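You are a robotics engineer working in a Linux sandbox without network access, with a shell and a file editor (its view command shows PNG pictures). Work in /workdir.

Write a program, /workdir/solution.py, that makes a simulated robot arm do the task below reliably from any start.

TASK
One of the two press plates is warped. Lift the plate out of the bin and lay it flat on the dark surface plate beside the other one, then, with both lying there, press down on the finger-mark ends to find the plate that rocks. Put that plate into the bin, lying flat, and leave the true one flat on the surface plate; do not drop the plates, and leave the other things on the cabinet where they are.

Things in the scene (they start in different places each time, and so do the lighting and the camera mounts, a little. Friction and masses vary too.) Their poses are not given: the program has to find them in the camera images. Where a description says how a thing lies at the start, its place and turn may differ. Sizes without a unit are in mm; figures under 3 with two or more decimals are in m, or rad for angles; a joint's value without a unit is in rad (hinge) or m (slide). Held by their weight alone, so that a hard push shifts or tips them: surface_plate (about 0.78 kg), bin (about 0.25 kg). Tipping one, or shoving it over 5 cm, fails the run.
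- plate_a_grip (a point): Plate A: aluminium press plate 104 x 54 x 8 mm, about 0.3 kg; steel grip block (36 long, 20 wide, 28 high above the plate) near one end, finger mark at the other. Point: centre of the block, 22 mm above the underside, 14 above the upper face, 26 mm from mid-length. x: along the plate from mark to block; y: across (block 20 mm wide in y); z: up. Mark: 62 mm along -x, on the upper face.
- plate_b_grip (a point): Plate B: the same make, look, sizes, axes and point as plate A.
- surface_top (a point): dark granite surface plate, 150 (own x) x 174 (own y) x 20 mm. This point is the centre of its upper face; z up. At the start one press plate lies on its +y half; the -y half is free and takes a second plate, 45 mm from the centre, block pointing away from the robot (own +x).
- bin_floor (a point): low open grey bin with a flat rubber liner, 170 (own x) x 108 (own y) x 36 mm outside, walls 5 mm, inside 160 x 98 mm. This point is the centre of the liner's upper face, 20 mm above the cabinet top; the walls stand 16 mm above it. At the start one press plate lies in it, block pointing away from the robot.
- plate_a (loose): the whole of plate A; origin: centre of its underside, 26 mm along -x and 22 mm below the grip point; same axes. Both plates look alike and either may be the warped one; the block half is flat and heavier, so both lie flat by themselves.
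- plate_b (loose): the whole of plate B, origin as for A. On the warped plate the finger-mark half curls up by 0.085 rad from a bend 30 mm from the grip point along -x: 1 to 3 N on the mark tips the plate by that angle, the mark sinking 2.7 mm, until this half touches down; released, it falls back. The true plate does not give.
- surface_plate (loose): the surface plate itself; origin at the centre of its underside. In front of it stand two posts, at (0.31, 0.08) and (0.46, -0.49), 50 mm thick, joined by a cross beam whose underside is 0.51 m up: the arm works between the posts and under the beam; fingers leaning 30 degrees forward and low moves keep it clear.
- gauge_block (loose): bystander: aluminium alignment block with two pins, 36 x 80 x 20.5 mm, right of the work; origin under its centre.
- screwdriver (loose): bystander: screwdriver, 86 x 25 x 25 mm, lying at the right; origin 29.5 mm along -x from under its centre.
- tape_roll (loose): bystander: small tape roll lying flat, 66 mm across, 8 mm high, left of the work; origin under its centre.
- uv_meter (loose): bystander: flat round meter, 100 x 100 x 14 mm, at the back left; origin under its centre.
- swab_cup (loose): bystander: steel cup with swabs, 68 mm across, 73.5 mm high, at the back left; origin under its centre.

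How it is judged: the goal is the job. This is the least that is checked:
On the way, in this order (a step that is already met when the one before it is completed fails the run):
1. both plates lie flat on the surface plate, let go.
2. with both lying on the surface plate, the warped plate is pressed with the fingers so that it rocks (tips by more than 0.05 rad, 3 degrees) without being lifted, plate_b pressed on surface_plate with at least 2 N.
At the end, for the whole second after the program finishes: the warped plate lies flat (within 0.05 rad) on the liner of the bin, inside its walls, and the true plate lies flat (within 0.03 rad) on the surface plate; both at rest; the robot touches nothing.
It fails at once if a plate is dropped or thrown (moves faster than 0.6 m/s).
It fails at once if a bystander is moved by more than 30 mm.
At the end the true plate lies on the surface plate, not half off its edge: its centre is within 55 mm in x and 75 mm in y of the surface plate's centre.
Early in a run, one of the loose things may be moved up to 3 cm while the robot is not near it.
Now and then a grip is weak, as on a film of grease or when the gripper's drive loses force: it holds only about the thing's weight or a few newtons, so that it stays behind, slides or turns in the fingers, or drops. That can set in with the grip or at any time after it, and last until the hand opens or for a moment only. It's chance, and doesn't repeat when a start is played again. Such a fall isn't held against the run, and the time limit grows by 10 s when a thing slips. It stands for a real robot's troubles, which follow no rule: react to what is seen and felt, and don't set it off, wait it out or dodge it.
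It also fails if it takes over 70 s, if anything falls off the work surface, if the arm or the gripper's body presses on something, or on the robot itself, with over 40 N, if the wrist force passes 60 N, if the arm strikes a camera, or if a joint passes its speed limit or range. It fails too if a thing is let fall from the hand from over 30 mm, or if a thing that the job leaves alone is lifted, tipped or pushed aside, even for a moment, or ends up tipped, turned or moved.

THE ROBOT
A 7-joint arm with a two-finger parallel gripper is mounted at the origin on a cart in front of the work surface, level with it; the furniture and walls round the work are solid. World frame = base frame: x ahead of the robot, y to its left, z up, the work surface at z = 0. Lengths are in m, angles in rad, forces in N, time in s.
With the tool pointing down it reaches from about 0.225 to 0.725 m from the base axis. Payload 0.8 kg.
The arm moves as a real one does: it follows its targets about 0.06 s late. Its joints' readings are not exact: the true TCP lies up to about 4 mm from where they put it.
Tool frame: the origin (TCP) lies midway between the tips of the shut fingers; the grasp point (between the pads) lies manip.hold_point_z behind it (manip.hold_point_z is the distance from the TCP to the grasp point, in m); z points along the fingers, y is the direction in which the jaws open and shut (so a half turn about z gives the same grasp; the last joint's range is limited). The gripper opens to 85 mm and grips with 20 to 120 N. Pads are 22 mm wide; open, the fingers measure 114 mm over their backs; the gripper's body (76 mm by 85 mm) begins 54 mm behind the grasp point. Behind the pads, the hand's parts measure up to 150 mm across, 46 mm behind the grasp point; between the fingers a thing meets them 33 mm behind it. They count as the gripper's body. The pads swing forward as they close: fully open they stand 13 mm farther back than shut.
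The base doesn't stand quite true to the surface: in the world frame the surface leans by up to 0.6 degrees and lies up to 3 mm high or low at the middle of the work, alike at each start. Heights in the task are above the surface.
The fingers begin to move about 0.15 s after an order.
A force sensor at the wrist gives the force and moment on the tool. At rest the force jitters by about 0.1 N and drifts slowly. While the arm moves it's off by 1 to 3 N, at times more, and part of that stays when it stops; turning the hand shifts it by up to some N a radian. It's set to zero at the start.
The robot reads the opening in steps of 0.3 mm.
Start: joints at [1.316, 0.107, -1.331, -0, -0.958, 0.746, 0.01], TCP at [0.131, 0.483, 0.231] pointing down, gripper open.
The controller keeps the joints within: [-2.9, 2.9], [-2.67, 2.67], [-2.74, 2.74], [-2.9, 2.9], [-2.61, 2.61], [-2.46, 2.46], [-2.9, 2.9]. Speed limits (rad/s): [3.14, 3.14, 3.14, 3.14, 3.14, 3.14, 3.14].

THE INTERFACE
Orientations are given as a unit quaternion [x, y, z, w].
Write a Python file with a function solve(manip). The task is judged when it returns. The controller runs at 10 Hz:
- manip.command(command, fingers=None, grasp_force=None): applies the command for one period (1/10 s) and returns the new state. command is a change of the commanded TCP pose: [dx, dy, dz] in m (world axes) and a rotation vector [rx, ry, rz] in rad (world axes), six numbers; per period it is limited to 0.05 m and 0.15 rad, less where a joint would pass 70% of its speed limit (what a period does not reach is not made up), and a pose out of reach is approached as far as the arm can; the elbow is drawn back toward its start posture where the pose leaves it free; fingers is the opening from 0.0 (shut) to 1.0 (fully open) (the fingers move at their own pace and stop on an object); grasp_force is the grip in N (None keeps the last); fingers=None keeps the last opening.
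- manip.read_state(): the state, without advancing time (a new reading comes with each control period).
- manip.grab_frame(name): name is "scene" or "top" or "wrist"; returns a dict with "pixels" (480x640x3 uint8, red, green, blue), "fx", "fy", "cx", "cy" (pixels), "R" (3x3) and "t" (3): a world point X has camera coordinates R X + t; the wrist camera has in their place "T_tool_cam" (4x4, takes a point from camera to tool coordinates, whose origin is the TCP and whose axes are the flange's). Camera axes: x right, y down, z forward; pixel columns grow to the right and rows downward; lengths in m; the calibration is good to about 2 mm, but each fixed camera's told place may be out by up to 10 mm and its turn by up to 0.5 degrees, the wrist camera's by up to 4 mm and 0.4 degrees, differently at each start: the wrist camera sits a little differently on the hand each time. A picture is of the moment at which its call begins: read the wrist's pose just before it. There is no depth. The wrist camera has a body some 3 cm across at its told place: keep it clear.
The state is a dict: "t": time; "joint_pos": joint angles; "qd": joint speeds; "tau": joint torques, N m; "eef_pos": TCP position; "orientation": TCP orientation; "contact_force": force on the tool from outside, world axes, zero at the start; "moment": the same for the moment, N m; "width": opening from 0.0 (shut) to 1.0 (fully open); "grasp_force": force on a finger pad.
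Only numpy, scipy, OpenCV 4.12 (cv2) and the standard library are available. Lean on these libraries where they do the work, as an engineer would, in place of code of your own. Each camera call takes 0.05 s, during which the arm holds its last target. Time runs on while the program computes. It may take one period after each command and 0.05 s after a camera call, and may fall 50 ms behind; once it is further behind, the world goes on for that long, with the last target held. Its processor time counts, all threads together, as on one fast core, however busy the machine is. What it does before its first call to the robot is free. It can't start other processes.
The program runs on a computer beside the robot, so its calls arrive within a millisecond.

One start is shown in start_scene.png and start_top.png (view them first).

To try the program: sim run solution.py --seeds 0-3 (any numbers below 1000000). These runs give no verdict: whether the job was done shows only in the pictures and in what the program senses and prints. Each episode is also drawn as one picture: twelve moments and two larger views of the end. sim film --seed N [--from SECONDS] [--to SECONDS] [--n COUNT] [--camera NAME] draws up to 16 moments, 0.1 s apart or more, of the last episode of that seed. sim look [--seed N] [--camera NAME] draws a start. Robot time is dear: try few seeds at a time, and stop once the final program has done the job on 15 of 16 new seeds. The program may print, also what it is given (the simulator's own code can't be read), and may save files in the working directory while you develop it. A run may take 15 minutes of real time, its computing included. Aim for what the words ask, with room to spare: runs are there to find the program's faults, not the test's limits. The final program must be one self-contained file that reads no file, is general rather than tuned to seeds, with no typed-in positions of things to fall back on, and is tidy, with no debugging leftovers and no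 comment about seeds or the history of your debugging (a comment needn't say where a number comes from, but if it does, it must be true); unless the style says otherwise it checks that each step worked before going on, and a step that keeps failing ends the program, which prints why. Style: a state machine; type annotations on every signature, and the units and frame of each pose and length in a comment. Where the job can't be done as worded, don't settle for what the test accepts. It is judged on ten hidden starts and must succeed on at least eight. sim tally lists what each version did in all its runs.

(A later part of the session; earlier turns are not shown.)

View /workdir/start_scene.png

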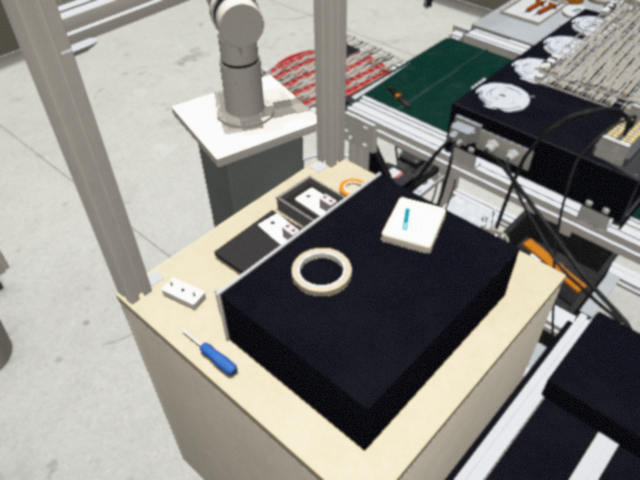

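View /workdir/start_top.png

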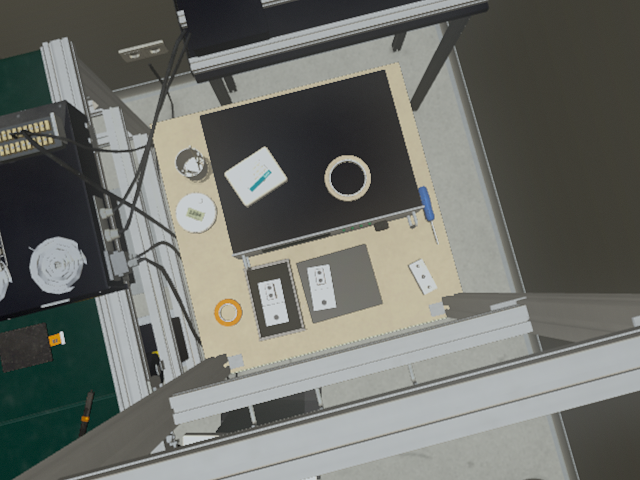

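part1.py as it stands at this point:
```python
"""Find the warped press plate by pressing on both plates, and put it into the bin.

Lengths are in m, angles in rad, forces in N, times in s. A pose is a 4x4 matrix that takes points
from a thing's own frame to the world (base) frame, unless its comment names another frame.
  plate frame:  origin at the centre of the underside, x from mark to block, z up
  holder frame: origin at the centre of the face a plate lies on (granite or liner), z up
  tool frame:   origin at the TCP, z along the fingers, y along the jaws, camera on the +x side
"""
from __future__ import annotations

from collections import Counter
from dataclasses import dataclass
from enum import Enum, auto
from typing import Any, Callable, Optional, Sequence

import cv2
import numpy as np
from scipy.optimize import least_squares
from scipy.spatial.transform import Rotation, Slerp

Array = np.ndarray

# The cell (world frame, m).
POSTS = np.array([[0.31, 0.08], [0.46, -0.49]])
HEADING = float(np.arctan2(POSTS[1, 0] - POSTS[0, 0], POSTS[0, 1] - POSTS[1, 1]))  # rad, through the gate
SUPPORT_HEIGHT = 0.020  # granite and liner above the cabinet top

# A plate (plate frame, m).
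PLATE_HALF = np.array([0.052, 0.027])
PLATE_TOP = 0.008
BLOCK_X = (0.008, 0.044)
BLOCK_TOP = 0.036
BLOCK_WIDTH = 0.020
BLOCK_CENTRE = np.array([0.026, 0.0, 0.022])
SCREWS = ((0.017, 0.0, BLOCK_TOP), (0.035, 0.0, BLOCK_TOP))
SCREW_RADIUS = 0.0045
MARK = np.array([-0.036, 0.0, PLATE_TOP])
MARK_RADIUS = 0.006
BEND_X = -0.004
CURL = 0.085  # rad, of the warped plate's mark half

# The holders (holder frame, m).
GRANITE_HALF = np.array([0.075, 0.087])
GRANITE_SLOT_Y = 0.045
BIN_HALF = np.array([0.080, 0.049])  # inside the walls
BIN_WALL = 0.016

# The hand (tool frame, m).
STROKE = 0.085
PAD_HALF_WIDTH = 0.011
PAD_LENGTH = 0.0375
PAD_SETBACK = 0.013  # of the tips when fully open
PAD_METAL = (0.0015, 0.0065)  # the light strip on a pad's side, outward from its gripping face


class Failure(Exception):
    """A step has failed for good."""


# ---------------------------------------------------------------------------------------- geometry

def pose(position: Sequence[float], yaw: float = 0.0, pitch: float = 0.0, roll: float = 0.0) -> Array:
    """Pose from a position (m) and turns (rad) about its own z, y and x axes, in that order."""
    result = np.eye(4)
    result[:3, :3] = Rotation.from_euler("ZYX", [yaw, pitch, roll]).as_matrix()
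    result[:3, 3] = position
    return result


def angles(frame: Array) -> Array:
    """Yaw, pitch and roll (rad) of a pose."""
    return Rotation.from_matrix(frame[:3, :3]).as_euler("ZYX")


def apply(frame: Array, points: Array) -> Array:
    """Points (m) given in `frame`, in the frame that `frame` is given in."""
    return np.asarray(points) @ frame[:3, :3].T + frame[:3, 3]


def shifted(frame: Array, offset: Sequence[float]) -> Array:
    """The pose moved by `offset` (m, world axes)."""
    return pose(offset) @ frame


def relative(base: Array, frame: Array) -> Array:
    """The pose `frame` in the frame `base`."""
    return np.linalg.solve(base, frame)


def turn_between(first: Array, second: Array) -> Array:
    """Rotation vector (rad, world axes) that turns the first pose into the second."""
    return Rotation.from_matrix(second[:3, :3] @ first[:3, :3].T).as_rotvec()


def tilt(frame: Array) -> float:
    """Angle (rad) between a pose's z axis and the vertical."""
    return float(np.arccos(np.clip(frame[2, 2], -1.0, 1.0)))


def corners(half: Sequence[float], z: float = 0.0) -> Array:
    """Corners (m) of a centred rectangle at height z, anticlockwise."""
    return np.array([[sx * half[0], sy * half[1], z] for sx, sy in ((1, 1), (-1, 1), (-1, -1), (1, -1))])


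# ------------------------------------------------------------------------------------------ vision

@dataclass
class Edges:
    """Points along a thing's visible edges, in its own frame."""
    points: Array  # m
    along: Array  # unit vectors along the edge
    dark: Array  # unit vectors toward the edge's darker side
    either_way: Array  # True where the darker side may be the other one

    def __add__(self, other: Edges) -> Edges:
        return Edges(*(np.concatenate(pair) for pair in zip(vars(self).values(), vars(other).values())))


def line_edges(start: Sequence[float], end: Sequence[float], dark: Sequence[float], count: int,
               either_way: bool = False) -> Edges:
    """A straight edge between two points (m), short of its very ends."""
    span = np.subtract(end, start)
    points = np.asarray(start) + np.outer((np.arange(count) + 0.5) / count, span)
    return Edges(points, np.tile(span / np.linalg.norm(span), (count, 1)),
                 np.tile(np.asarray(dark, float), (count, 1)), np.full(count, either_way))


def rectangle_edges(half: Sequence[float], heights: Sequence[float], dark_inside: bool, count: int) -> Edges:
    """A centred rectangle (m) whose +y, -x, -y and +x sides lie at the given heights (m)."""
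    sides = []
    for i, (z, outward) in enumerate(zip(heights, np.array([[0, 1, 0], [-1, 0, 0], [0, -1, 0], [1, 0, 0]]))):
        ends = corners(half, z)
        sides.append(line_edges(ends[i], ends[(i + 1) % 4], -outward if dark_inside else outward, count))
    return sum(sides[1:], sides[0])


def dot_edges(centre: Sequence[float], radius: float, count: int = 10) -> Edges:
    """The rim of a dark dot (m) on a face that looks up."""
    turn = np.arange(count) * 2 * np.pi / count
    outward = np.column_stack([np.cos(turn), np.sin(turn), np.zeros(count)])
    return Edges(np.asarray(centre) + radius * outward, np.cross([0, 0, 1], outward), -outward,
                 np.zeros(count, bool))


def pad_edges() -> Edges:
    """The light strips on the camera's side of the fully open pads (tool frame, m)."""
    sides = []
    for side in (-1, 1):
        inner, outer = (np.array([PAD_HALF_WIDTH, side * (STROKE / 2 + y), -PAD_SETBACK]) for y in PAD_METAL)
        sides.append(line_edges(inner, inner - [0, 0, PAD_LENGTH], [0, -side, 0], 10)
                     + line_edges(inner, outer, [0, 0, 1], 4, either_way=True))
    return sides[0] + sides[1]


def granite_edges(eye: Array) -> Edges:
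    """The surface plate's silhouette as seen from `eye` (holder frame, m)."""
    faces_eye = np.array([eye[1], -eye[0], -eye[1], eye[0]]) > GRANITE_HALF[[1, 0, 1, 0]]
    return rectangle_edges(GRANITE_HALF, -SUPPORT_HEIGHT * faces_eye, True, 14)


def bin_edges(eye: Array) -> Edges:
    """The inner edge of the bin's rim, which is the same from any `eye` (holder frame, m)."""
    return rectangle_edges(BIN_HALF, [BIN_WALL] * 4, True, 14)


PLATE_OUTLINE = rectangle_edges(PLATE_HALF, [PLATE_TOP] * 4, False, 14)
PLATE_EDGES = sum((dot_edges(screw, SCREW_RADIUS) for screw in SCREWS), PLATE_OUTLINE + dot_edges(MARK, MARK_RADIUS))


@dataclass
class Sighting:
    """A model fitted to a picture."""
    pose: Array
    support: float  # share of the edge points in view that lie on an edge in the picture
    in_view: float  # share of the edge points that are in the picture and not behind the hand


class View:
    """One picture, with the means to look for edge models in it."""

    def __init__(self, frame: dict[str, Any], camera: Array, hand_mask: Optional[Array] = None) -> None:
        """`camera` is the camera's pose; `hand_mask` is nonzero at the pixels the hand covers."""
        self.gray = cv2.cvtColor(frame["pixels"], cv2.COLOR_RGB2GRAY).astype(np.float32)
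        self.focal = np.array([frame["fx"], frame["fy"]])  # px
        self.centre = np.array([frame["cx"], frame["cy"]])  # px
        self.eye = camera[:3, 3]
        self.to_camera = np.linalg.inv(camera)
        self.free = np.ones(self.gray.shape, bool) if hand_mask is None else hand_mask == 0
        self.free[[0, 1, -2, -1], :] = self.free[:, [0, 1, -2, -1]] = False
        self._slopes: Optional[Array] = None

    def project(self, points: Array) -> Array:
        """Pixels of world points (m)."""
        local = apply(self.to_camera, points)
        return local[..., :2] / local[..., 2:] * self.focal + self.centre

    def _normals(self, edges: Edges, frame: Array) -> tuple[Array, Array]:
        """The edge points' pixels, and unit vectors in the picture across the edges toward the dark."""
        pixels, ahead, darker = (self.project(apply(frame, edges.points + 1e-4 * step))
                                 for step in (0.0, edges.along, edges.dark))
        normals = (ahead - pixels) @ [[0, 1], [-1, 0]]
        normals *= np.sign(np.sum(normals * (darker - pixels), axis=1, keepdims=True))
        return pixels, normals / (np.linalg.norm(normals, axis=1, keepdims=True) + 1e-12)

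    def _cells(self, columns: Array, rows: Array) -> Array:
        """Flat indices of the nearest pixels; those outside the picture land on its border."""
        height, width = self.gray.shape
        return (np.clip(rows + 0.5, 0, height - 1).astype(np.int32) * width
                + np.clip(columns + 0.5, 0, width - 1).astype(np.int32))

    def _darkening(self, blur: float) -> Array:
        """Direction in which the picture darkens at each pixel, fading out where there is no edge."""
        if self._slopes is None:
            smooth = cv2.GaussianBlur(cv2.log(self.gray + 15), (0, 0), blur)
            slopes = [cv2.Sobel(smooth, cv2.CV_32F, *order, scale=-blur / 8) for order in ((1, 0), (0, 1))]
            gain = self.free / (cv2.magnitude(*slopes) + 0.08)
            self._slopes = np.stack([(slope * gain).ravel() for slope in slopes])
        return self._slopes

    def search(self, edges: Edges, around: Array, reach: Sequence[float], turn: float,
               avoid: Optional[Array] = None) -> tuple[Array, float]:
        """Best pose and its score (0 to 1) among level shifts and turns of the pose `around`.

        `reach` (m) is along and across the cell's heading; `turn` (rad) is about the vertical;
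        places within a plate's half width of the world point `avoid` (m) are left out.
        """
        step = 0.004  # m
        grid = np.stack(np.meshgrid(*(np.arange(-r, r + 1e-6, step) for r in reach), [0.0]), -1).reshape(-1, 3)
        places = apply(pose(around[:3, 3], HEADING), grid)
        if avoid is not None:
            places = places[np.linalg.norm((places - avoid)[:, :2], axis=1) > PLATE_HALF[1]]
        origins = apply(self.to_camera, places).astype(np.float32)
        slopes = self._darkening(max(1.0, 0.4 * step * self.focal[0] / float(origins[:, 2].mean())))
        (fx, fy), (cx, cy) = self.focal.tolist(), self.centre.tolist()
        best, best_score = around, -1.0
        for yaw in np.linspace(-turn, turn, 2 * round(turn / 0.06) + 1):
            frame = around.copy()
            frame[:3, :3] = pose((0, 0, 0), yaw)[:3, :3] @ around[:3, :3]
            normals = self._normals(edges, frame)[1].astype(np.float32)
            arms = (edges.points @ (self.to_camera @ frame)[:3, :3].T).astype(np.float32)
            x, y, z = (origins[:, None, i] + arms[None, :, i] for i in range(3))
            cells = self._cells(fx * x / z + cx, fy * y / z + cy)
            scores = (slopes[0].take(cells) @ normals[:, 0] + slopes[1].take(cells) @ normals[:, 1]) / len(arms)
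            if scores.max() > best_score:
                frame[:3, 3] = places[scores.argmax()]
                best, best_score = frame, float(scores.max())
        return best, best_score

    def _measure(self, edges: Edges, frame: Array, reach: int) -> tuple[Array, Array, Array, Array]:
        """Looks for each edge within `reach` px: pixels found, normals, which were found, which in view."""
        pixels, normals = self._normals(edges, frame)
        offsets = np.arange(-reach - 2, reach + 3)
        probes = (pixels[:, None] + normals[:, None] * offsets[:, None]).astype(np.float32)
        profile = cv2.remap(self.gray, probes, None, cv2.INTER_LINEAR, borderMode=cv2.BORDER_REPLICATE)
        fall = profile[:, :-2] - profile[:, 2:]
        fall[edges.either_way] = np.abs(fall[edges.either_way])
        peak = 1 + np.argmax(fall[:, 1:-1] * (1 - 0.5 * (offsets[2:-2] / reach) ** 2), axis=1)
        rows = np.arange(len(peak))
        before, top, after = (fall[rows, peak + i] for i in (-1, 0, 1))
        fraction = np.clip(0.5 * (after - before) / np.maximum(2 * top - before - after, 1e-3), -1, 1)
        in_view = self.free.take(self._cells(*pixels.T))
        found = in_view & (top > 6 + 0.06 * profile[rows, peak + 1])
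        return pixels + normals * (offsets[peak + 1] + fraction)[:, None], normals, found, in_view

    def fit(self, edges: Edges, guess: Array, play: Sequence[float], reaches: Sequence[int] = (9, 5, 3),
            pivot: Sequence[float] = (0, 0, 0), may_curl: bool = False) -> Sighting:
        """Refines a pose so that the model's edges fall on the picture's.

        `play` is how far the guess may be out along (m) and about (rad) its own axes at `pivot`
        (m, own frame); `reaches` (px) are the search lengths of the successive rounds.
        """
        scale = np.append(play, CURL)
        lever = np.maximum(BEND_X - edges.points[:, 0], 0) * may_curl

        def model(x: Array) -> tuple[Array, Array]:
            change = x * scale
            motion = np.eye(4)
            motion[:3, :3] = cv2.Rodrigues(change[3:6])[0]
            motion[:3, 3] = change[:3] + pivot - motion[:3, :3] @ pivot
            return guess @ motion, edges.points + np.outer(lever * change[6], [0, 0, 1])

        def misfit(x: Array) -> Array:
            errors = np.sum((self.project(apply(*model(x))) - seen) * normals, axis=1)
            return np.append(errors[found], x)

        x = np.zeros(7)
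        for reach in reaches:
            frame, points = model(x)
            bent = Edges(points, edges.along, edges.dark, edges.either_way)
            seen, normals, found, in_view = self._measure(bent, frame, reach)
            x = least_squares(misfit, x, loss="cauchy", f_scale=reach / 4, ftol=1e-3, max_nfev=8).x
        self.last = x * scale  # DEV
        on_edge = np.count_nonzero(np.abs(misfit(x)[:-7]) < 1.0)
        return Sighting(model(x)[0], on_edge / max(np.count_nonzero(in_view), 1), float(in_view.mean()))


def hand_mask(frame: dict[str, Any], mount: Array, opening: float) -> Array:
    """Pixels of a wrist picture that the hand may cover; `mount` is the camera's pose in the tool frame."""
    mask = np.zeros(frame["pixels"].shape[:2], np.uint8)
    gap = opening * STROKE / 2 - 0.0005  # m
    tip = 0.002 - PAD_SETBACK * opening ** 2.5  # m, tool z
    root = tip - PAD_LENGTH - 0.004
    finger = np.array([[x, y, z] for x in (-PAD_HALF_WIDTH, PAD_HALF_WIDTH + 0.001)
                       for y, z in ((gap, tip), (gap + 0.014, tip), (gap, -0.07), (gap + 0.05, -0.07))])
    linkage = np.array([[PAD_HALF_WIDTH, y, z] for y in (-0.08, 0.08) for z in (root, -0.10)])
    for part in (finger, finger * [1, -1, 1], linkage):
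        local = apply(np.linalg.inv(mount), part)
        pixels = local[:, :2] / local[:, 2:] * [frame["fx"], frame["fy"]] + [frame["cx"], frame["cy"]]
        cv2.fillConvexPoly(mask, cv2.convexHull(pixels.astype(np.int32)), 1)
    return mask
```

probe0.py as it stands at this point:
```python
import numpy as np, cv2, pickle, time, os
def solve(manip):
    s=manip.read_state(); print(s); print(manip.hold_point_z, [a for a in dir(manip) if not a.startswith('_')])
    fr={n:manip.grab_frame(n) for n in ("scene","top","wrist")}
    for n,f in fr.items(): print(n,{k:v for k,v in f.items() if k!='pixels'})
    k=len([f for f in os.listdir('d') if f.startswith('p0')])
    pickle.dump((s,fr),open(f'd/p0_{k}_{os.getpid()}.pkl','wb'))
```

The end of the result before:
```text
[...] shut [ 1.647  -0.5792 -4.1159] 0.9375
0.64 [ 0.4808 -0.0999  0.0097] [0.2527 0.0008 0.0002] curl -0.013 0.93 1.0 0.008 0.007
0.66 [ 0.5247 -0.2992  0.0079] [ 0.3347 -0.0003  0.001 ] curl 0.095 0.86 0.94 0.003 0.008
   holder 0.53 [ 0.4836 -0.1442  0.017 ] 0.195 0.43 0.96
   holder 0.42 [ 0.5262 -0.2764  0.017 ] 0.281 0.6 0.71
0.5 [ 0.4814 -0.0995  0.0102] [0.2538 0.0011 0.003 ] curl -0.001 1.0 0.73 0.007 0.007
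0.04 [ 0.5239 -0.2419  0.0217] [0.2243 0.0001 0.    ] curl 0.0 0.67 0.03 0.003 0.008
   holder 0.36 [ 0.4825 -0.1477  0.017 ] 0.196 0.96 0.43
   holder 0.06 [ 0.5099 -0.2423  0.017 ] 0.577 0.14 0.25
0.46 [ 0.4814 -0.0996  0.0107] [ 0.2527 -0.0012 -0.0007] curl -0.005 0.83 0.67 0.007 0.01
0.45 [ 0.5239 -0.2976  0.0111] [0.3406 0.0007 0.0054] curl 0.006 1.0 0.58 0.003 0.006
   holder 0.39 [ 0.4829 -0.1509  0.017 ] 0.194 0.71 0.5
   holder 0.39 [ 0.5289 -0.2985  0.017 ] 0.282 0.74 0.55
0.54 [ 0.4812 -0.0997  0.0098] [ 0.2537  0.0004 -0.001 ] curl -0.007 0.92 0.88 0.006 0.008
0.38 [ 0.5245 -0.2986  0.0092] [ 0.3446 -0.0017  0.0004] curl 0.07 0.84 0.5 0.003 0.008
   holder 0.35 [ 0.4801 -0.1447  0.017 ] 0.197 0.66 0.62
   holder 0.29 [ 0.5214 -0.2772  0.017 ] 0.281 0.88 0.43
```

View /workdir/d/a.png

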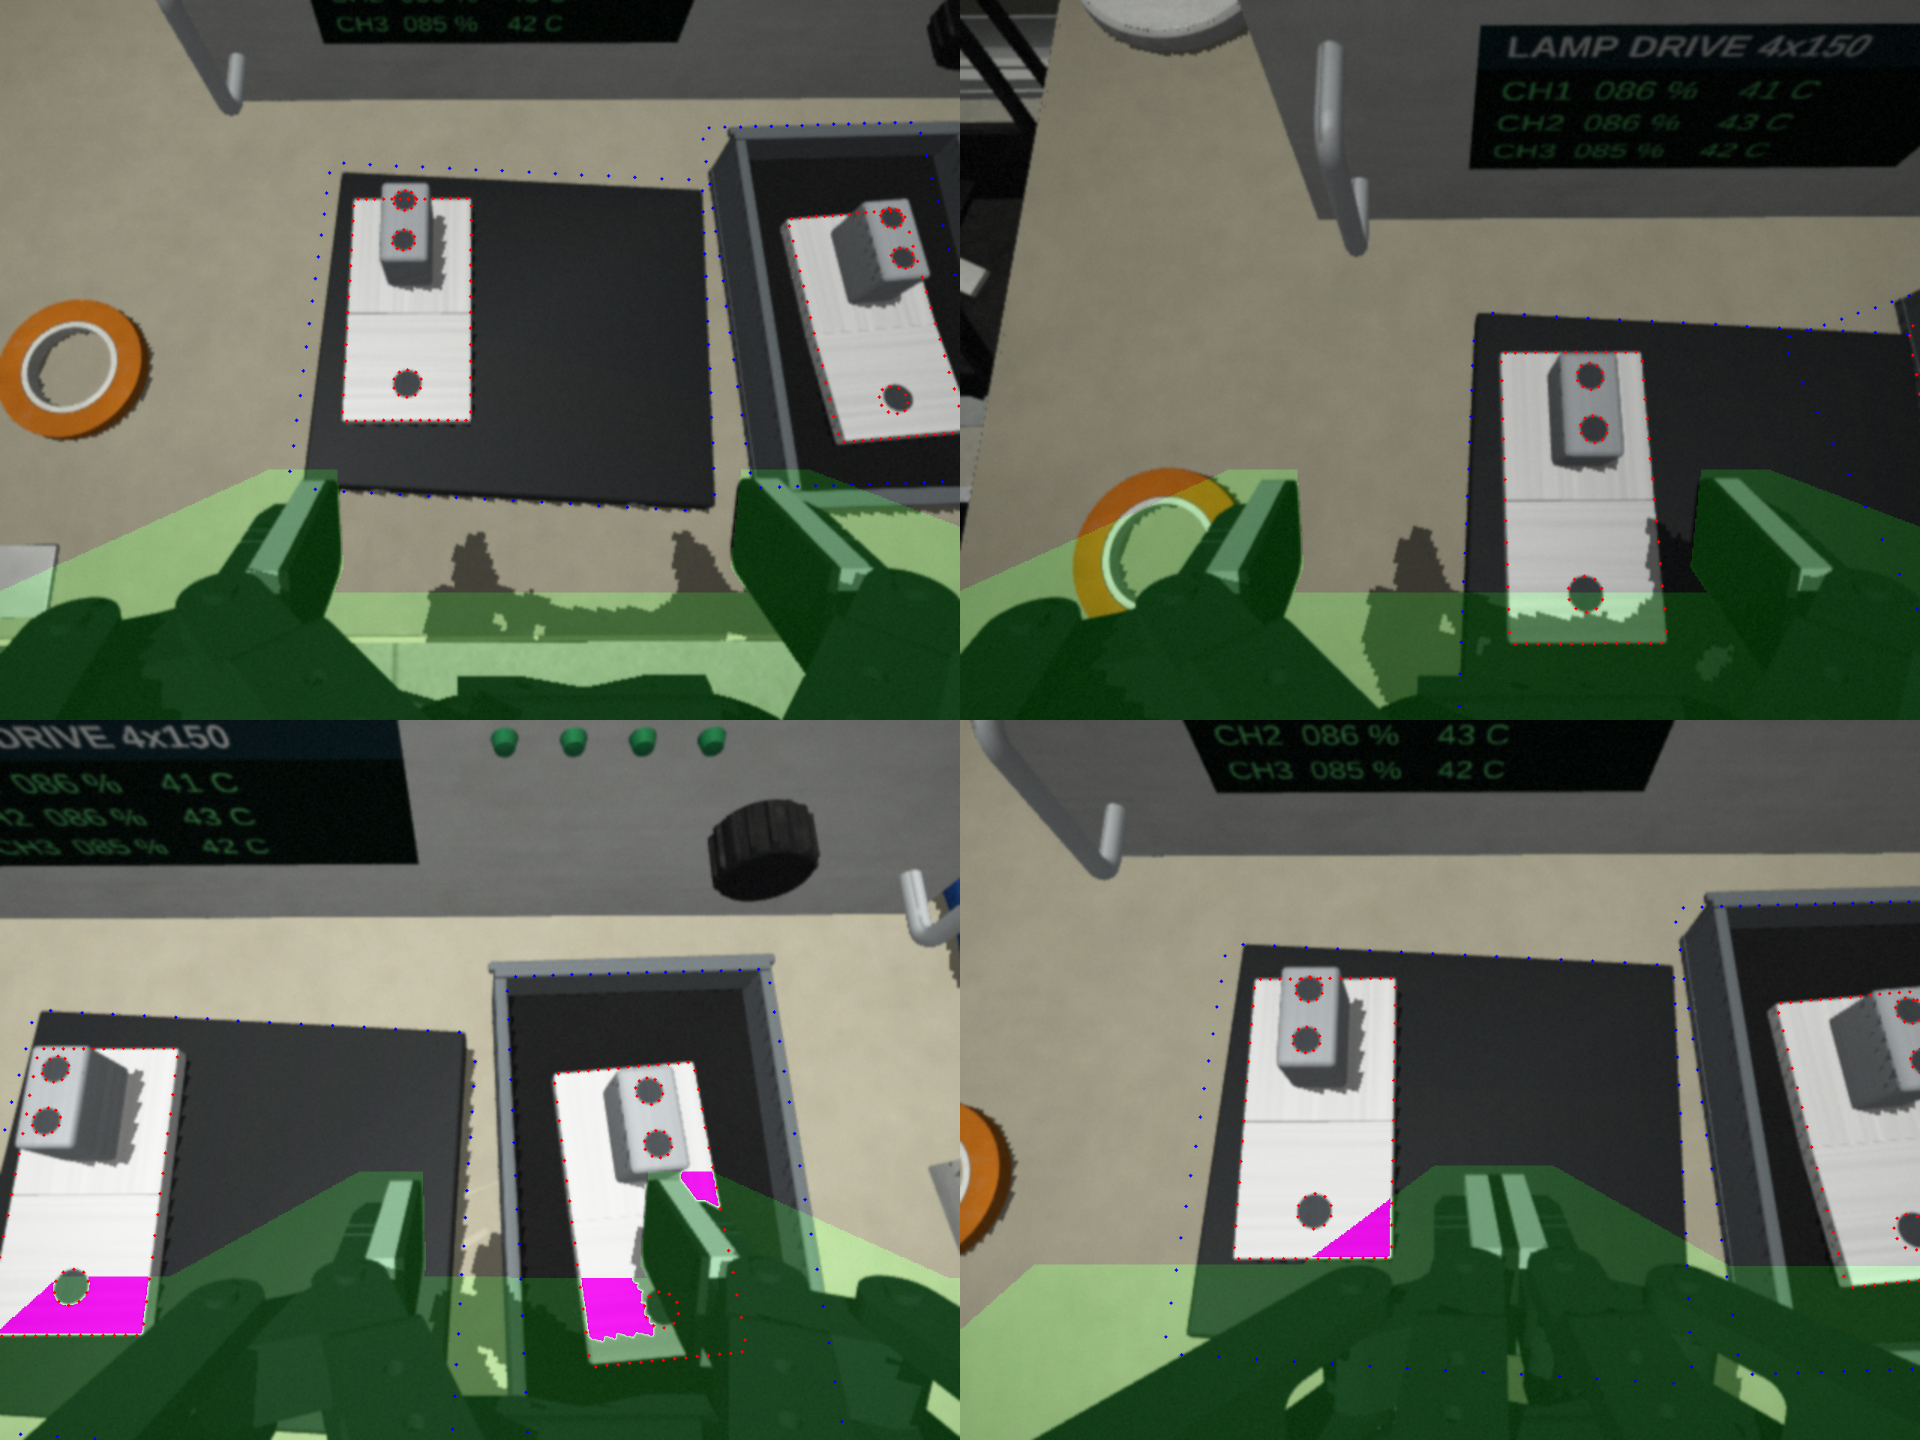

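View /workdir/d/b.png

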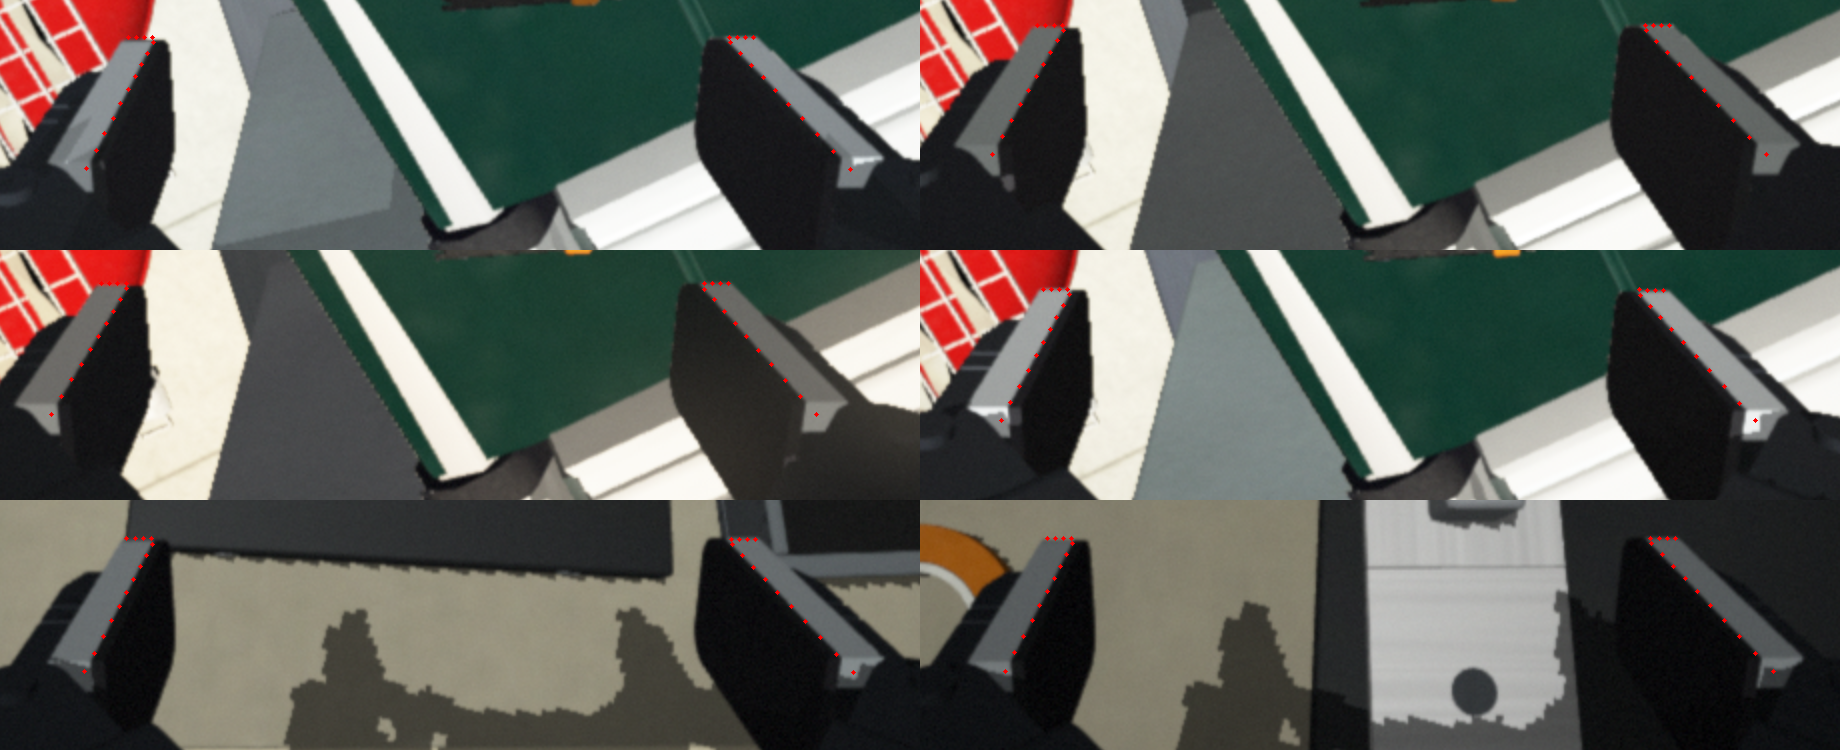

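```bash
cd /workdir; sed -i '/print/d' probe0.py; sed -i 's/^def solve(manip):/def solve(manip):\n    s=manip.read_state()/' probe0.py; sim run probe0.py --seeds 4-19 | tail -3
python3 - <<'E'
s=open('part1.py').read()
s=s.replace('''PAD_SETBACK = 0.013  # of the tips when fully open
PAD_METAL = (0.0015, 0.0065)  # the light strip on a pad's side, outward from its gripping face
''','''PAD_SETBACK = 0.013  # of the tips when fully open
STRIP_CORNER = np.array([0.0075, 0.0457, -0.014])  # inner tip corner of a fully open pad's light side strip
STRIP_SIZE = (0.005, 0.032)  # along y and z
''')
s=s.replace('''        inner, outer = (np.array([PAD_HALF_WIDTH, side * (STROKE / 2 + y), -PAD_SETBACK]) for y in PAD_METAL)
        sides.append(line_edges(inner, inner - [0, 0, PAD_LENGTH], [0, -side, 0], 10)
                     + line_edges(inner, outer, [0, 0, 1], 4, either_way=True))
''','''        corner = STRIP_CORNER * [1, side, 1]
        sides.append(line_edges(corner, corner - [0, 0, STRIP_SIZE[1]], [0, -side, 0], 10)
                     + line_edges(corner, corner + [0, side * STRIP_SIZE[0], 0], [0, 0, 1], 5, either_way=True))
''')
s=s.replace('''    """The inner edge of the bin's rim, which is the same from any `eye` (holder frame, m)."""
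    return rectangle_edges(BIN_HALF, [BIN_WALL] * 4, True, 14)
''','''    """The inner edge of the bin's rim and the liner's outline as seen from `eye` (holder frame, m)."""
    wall_hides_liner = np.array([eye[1], -eye[0], -eye[1], eye[0]]) > BIN_HALF[[1, 0, 1, 0]]
    return (rectangle_edges(BIN_HALF, [BIN_WALL] * 4, True, 12)
            + rectangle_edges(BIN_HALF, BIN_WALL * wall_hides_liner, True, 6))
''')
s=s.replace("tip = 0.002 - PAD_SETBACK * opening ** 2.5  # m, tool z","tip = 0.001 - PAD_SETBACK * opening ** 2.5  # m, tool z")
s=s.replace("(-PAD_HALF_WIDTH, PAD_HALF_WIDTH + 0.001)","(-PAD_HALF_WIDTH, STRIP_CORNER[0])").replace("(gap + 0.05, -0.07)","(gap + 0.04, -0.07)").replace("[[PAD_HALF_WIDTH, y, z]","[[STRIP_CORNER[0], y, z]")
open('part1.py','w').write(s)
E
cat > t2.py <<'E'
from part1 import *
import pickle,glob,time
np.set_printoptions(precision=3,suppress=True,linewidth=200)
def draw(im,v,e,T,c=(255,0,0)):
    for p in v.project(apply(T,e.points)): cv2.circle(im,tuple((p*2+.5).round().astype(int)),1,c,-1)
big=lambda f:cv2.resize(f['pixels'],None,fx=2,fy=2)
P=[pickle.load(open(p,'rb'))[1] for p in sorted(glob.glob('d/p0*'))]
O=[];ims=[]
for p in P:
    f=p['wrist'];v=View(f,f['T_tool_cam']);s=v.fit(pad_edges(),np.eye(4),[.004]*3+[1e-6]*3,(16,8,4,3));O.append(s.pose[:3,3]*1000);print(O[-1],round(s.support,2),end=' | ')
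    f=p['top'];C=np.eye(4);C[:3,:3]=f['R'];C[:3,3]=f['t'];v=View(f,np.linalg.inv(C));im=big(f);t=time.time()
    mid=pose([*POSTS.mean(0),SUPPORT_HEIGHT],HEADING)@pose([.13,0,0])
    a,sa=v.search(PLATE_OUTLINE,mid,(.1,.24),.5);b,sb=v.search(PLATE_OUTLINE,mid,(.1,.24),.5,a[:3,3])
    print(round(sa,2),round(sb,2),end=' ');res=[]
    for pl in (a,b):
        draw(im,v,PLATE_OUTLINE,pl)
        for fn,off in ((granite_edges,-.045),(bin_edges,0)):
            ar=pl@pose([0,off,0]);e=fn(apply(np.linalg.inv(ar),v.eye));g,sc=v.search(e,ar,(.048,.048),.36);res.append((g,sc,e))
    print(np.array([r[1] for r in res]),round(time.time()-t,2),end=' ')
    i,j,pg,pb=(0,3,a,b) if res[0][1]+res[3][1]>res[1][1]+res[2][1] else (2,1,b,a)
    G=pose([*POSTS[0],0],HEADING)
    for k,pl in ((i,pg),(j,pb)):
        draw(im,v,res[k][2],res[k][0],(0,255,0) if k==i else (0,128,255));r=relative(G,res[k][0]);q=relative(res[k][0],pl);print(r[:2,3],angles(r)[0].round(2),q[:2,3],angles(q)[0].round(2),end=';')
    print();c=(v.project(mid[:3,3])*2).astype(int);ims.append(im[c[1]-130:c[1]+130,c[0]-230:c[0]+200])
print(np.mean(O,0),np.std(O,0))
cv2.imwrite('d/a.png',np.vstack([np.hstack(ims[i:i+4]) for i in range(0,20,4)])[...,::-1])
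E
python3 t2.py
```

View /workdir/d/a.png

```text
seed 19: ran (1.45 s)
  peaks (forces smoothed over 0.04 s; joint_speed as a share of its limit): {'wrist_N': 0.08, 'joint_speed': 0.0}
16 run
[-0.259  1.461 -0.329] 0.83 | 0.81 0.74 [0.324 0.749 0.676 0.313] 0.09 [ 0.118 -0.264] -0.06 [0.005 0.049] 0.06;[ 0.122 -0.419] 0.0 [-0.008  0.   ] 0.06;
[ 1.846  1.602 -1.237] 0.87 | 0.82 0.68 [0.402 0.805 0.658 0.397] 0.09 [ 0.126 -0.424] 0.06 [0.002 0.041] -0.06;[ 0.126 -0.267] 0.06 [0.004 0.004] -0.12;
[-1.365  0.998  1.414] 1.0 | 0.81 0.78 [0.346 0.775 0.705 0.479] 0.09 [ 0.106 -0.164] -0.06 [0.002 0.041] 0.06;[ 0.11  -0.327] -0.06 [-0.004 -0.004] -0.0;
[  3.17   -0.226 -10.95 ] 0.67 | 0.83 0.67 [0.352 0.782 0.588 0.312] 0.09 [ 0.12  -0.419] -0.07 [0.003 0.041] -0.06;[ 0.086 -0.139] -0.06 [-0.004 -0.   ] -0.0;
[ 0.092  1.027 -0.644] 0.97 | 0.82 0.69 [0.31  0.784 0.653 0.388] 0.09 [ 0.113 -0.424] 0.06 [0.    0.045] -0.0;[ 0.122 -0.151] 0.06 [ 0.004 -0.   ] -0.06;
[ 1.705  1.953 -1.5  ] 0.97 | 0.77 0.68 [0.316 0.713 0.529 0.303] 0.09 [ 0.116 -0.307] -0.01 [0.009 0.045] -0.12;[ 0.134 -0.135] -0.06 [-0. -0.] -0.0;
[ 2.618 -3.684 -2.942] 0.8 | 0.75 0.63 [0.284 0.701 0.591 0.311] 0.09 [ 0.111 -0.228] -0.06 [0.008 0.045] -0.0;[ 0.106 -0.411] -0.0 [ 0.008 -0.004] -0.06;
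[ 4.194 -0.847 -2.288] 0.8 | 0.78 0.73 [0.285 0.706 0.678 0.325] 0.1 [ 0.103 -0.216] -0.0 [-0.005  0.041] -0.06;[ 0.102 -0.395] -0.0 [0.008 0.004] -0.0;
[-0.567  0.552 -2.41 ] 0.97 | 0.83 0.73 [0.321 0.766 0.69  0.323] 0.09 [ 0.117 -0.376] -0.06 [-0.005  0.041] 0.12;[ 0.106 -0.203] -0.0 [0.004 0.004] -0.0;
[-0.235 -0.79  -2.646] 0.8 | 0.82 0.73 [0.347 0.764 0.701 0.341] 0.08 [ 0.127 -0.456] -0.0 [0.007 0.041] -0.06;[ 0.11  -0.227] 0.06 [0.    0.008] -0.0;
[ 0.699 -2.226 -0.177] 0.83 | 0.8 0.71 [0.343 0.72  0.654 0.307] 0.08 [ 0.118 -0.416] -0.06 [0.005 0.045] 0.06;[ 0.118 -0.247] -0.0 [0.004 0.004] -0.06;
[ 2.155  0.213 -1.41 ] 0.93 | 0.81 0.69 [0.381 0.794 0.549 0.326] 0.09 [ 0.114 -0.364] -0.0 [-0.004  0.041] -0.0;[ 0.118 -0.199] -0.06 [0.004 0.   ] -0.0;
[ 0.337 -2.703 -0.364] 0.93 | 0.83 0.73 [0.379 0.779 0.709 0.346] 0.09 [ 0.107 -0.332] 0.06 [-0.003  0.045] -0.12;[ 0.114 -0.155] -0.0 [ 0.004 -0.   ] -0.0;
[-1.245  0.431  0.604] 0.93 | 0.81 0.76 [0.341 0.816 0.663 0.345] 0.09 [ 0.118 -0.228] -0.06 [0.001 0.045] 0.06;[ 0.126 -0.391] -0.06 [0.004 0.   ] -0.0;
[ 4.705  0.951 -9.579] 0.6 | 0.8 0.63 [0.329 0.803 0.603 0.317] 0.08 [ 0.103 -0.428] -0.0 [0.003 0.041] -0.06;[ 0.118 -0.151] -0.06 [0.008 0.004] -0.0;
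[ 1.845  1.348 -3.069] 0.93 | 0.77 0.67 [0.288 0.73  0.645 0.317] 0.08 [ 0.103 -0.264] -0.0 [-0.005  0.041] -0.06;[ 0.114 -0.431] -0.0 [0.008 0.004] -0.06;
[  2.832   0.141 -10.741] 0.5 | 0.84 0.67 [0.334 0.798 0.659 0.334] 0.08 [ 0.117 -0.24 ] -0.06 [0.002 0.049] 0.12;[ 0.11  -0.407] -0.06 [0.004 0.004] -0.0;
[  1.953  -1.107 -11.951] 0.6 | 0.83 0.71 [0.403 0.787 0.655 0.333] 0.08 [ 0.131 -0.368] -0.0 [-0.001  0.045] -0.06;[ 0.114 -0.179] 0.07 [-0. -0.] 0.06;
[-0.453 -2.488  2.06 ] 0.93 | 0.79 0.7 [0.303 0.731 0.6   0.299] 0.08 [ 0.106 -0.248] -0.06 [0.005 0.049] 0.06;[ 0.098 -0.415] 0.06 [0.004 0.004] -0.06;
[ 0.805 -1.573 -1.085] 0.83 | 0.81 0.64 [0.299 0.795 0.606 0.301] 0.08 [ 0.122 -0.2  ] 0.06 [-0.002  0.041] -0.06;[ 0.118 -0.427] -0.0 [-0.004  0.004] -0.06;
[ 1.242 -0.248 -2.962] [1.693 1.577 4.152]
```

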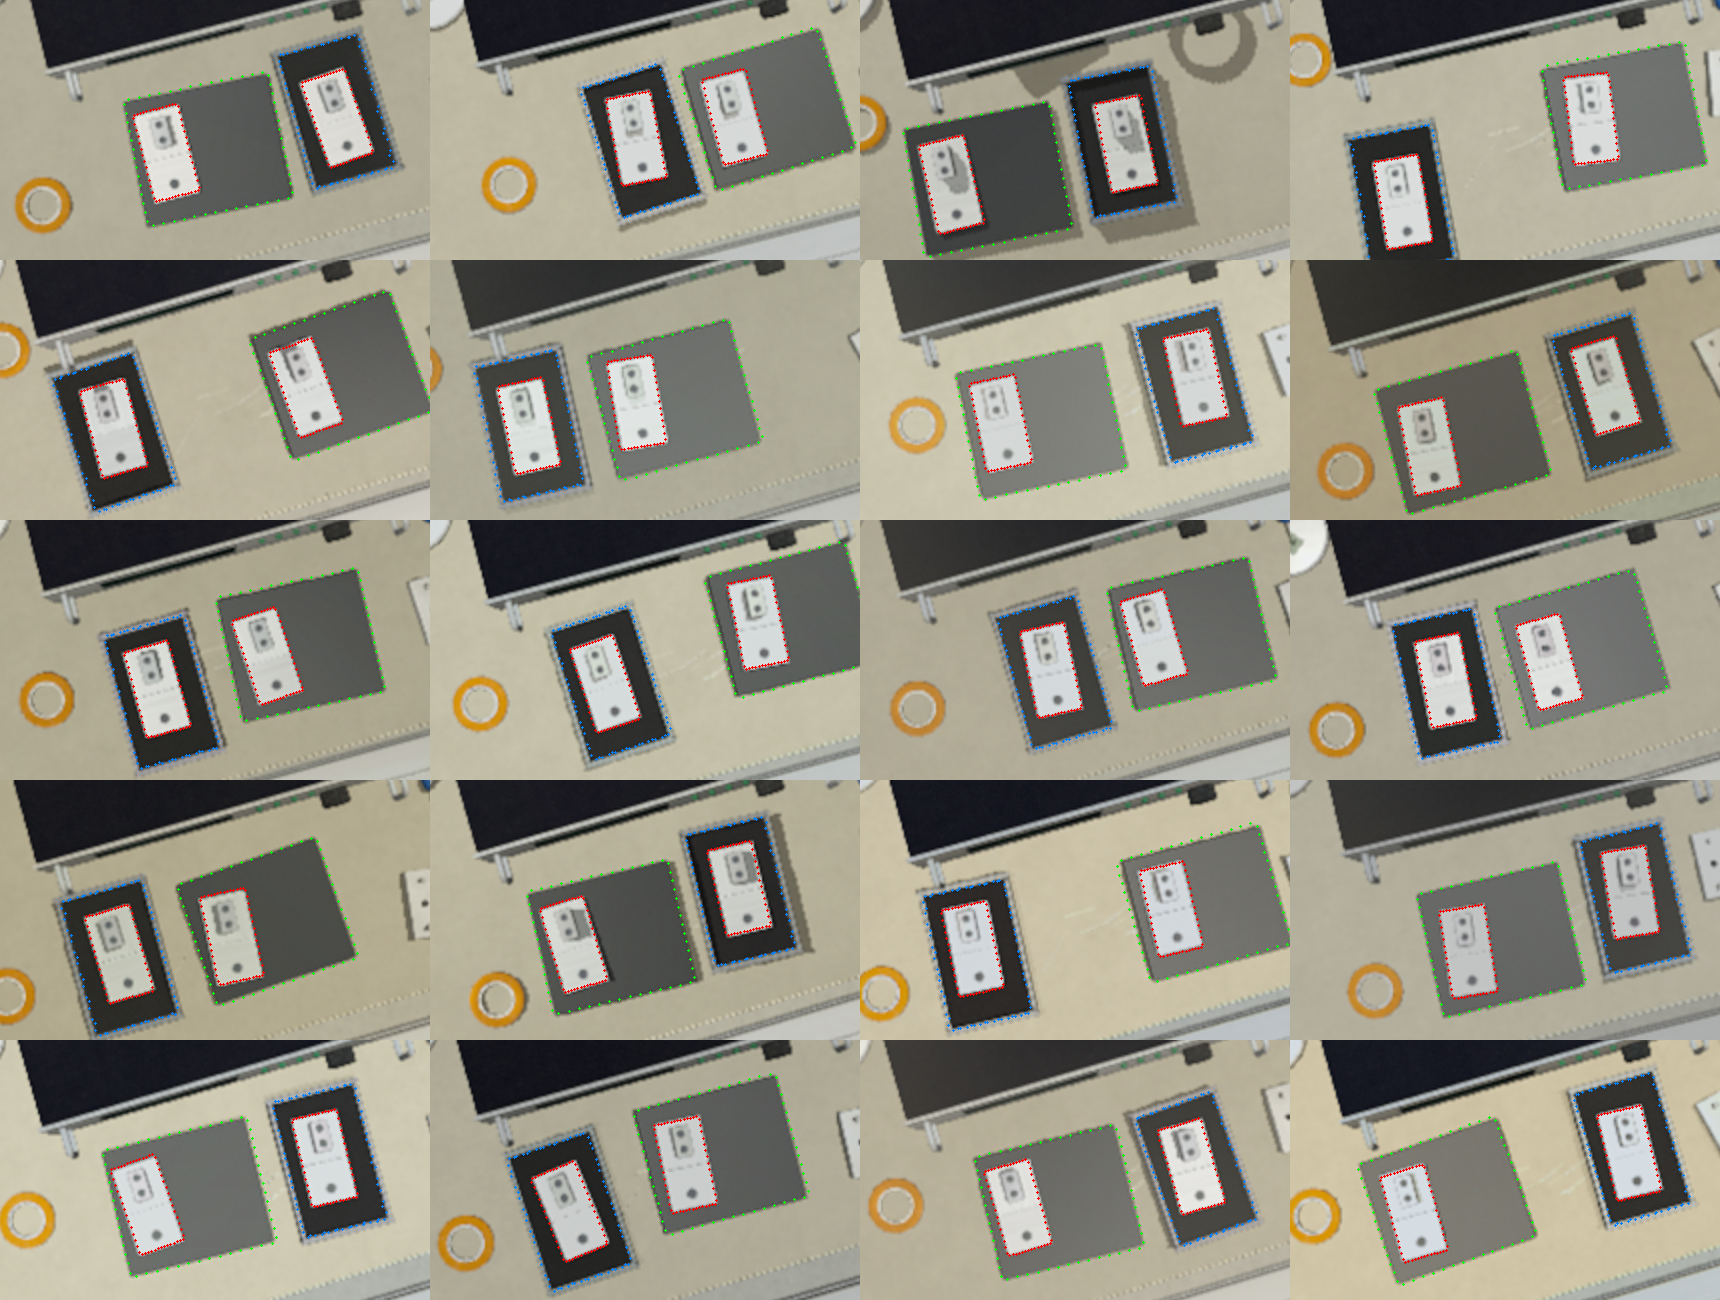

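```bash
cd /workdir; python3 - <<'E'
s=open('part1.py').read()
s=s.replace("peak = 1 + np.argmax(fall[:, 1:-1] * (1 - 0.5 * (offsets[2:-2] / reach) ** 2), axis=1)",
"""contrast = fall[:, 1:-1] / (profile[:, 2:-2] + 30)
        steepest = fall[:, 1:-1] >= np.maximum(fall[:, :-2], fall[:, 2:])
        peak = 1 + np.argmax(steepest * contrast * (1 - 0.5 * (offsets[2:-2] / reach) ** 2), axis=1)""")
open('part1.py','w').write(s)
E
cat > t3.py <<'E'
from part1 import *
import pickle,glob,time
np.set_printoptions(precision=2,suppress=True,linewidth=200)
P=[pickle.load(open(p,'rb'))[1] for p in sorted(glob.glob('d/p0*'))]
O=[]
for p in P:
    f=p['wrist'];v=View(f,f['T_tool_cam']);pl=[.002]*3+[1e-6]*3
    s=v.fit(pad_edges(),np.eye(4),pl,(14,8,4,3))
    m=max((v.fit(pad_edges(),pose([x,y,0]),pl,(8,4,3)) for x in(-.002,.002) for y in (-.002,.002)),key=lambda s:s.support)
    O.append(m.pose[:3,3]*1000);print(s.pose[:3,3]*1000,round(s.support,2),O[-1],round(m.support,2))
print(np.mean(O,0),np.std(O,0))
E
python3 t3.py
```

```text
[-0.26  1.46 -0.38] 0.8 [-0.26  1.47 -1.6 ] 0.8
[ 1.84  1.6  -1.22] 0.87 [ 1.84  1.61 -1.2 ] 0.87
[-1.36  1.    1.42] 1.0 [-1.36  1.    1.38] 1.0
[  3.18  -0.23 -10.32] 0.67 [ 3.16 -0.25 -2.48] 0.87
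[ 0.09  1.03 -0.64] 0.97 [ 0.08  1.03 -0.61] 0.97
[ 1.7   1.95 -1.5 ] 0.97 [ 1.71  1.95 -1.5 ] 0.97
[ 2.61 -3.68 -2.9 ] 0.8 [ 2.61 -3.68 -2.93] 0.8
[ 4.19 -0.85 -2.18] 0.87 [ 4.19 -0.85 -2.29] 0.8
[-0.57  0.55 -2.4 ] 0.97 [-0.57  0.55 -2.39] 0.97
[-0.24 -0.79 -2.64] 0.8 [-0.24 -0.79 -2.63] 0.8
[ 0.7  -2.23 -0.16] 0.83 [ 0.69 -2.23  0.05] 0.9
[ 2.15  0.21 -1.33] 0.93 [ 2.15  0.21 -1.32] 0.93
[ 0.33 -2.7  -0.35] 0.93 [ 0.33 -2.7  -0.33] 0.93
[-1.24  0.43  0.58] 0.93 [-1.25  0.43  0.6 ] 0.93
[  4.66   0.95 -10.04] 0.57 [ 4.7   0.94 -8.06] 0.57
[ 1.84  1.35 -3.03] 0.93 [ 1.84  1.35 -3.04] 0.93
[ 2.81  0.13 -8.98] 0.57 [2.84 0.11 1.88] 0.83
[ 1.93 -1.11 -7.63] 0.6 [ 1.93 -1.12 -0.56] 0.8
[-0.45 -2.49  2.04] 0.93 [-0.45 -2.48  2.06] 0.97
[ 0.8  -1.57 -1.03] 0.83 [ 0.8  -1.57 -1.04] 0.83
[ 1.24 -0.25 -1.3 ] [1.69 1.58 2.16]
```

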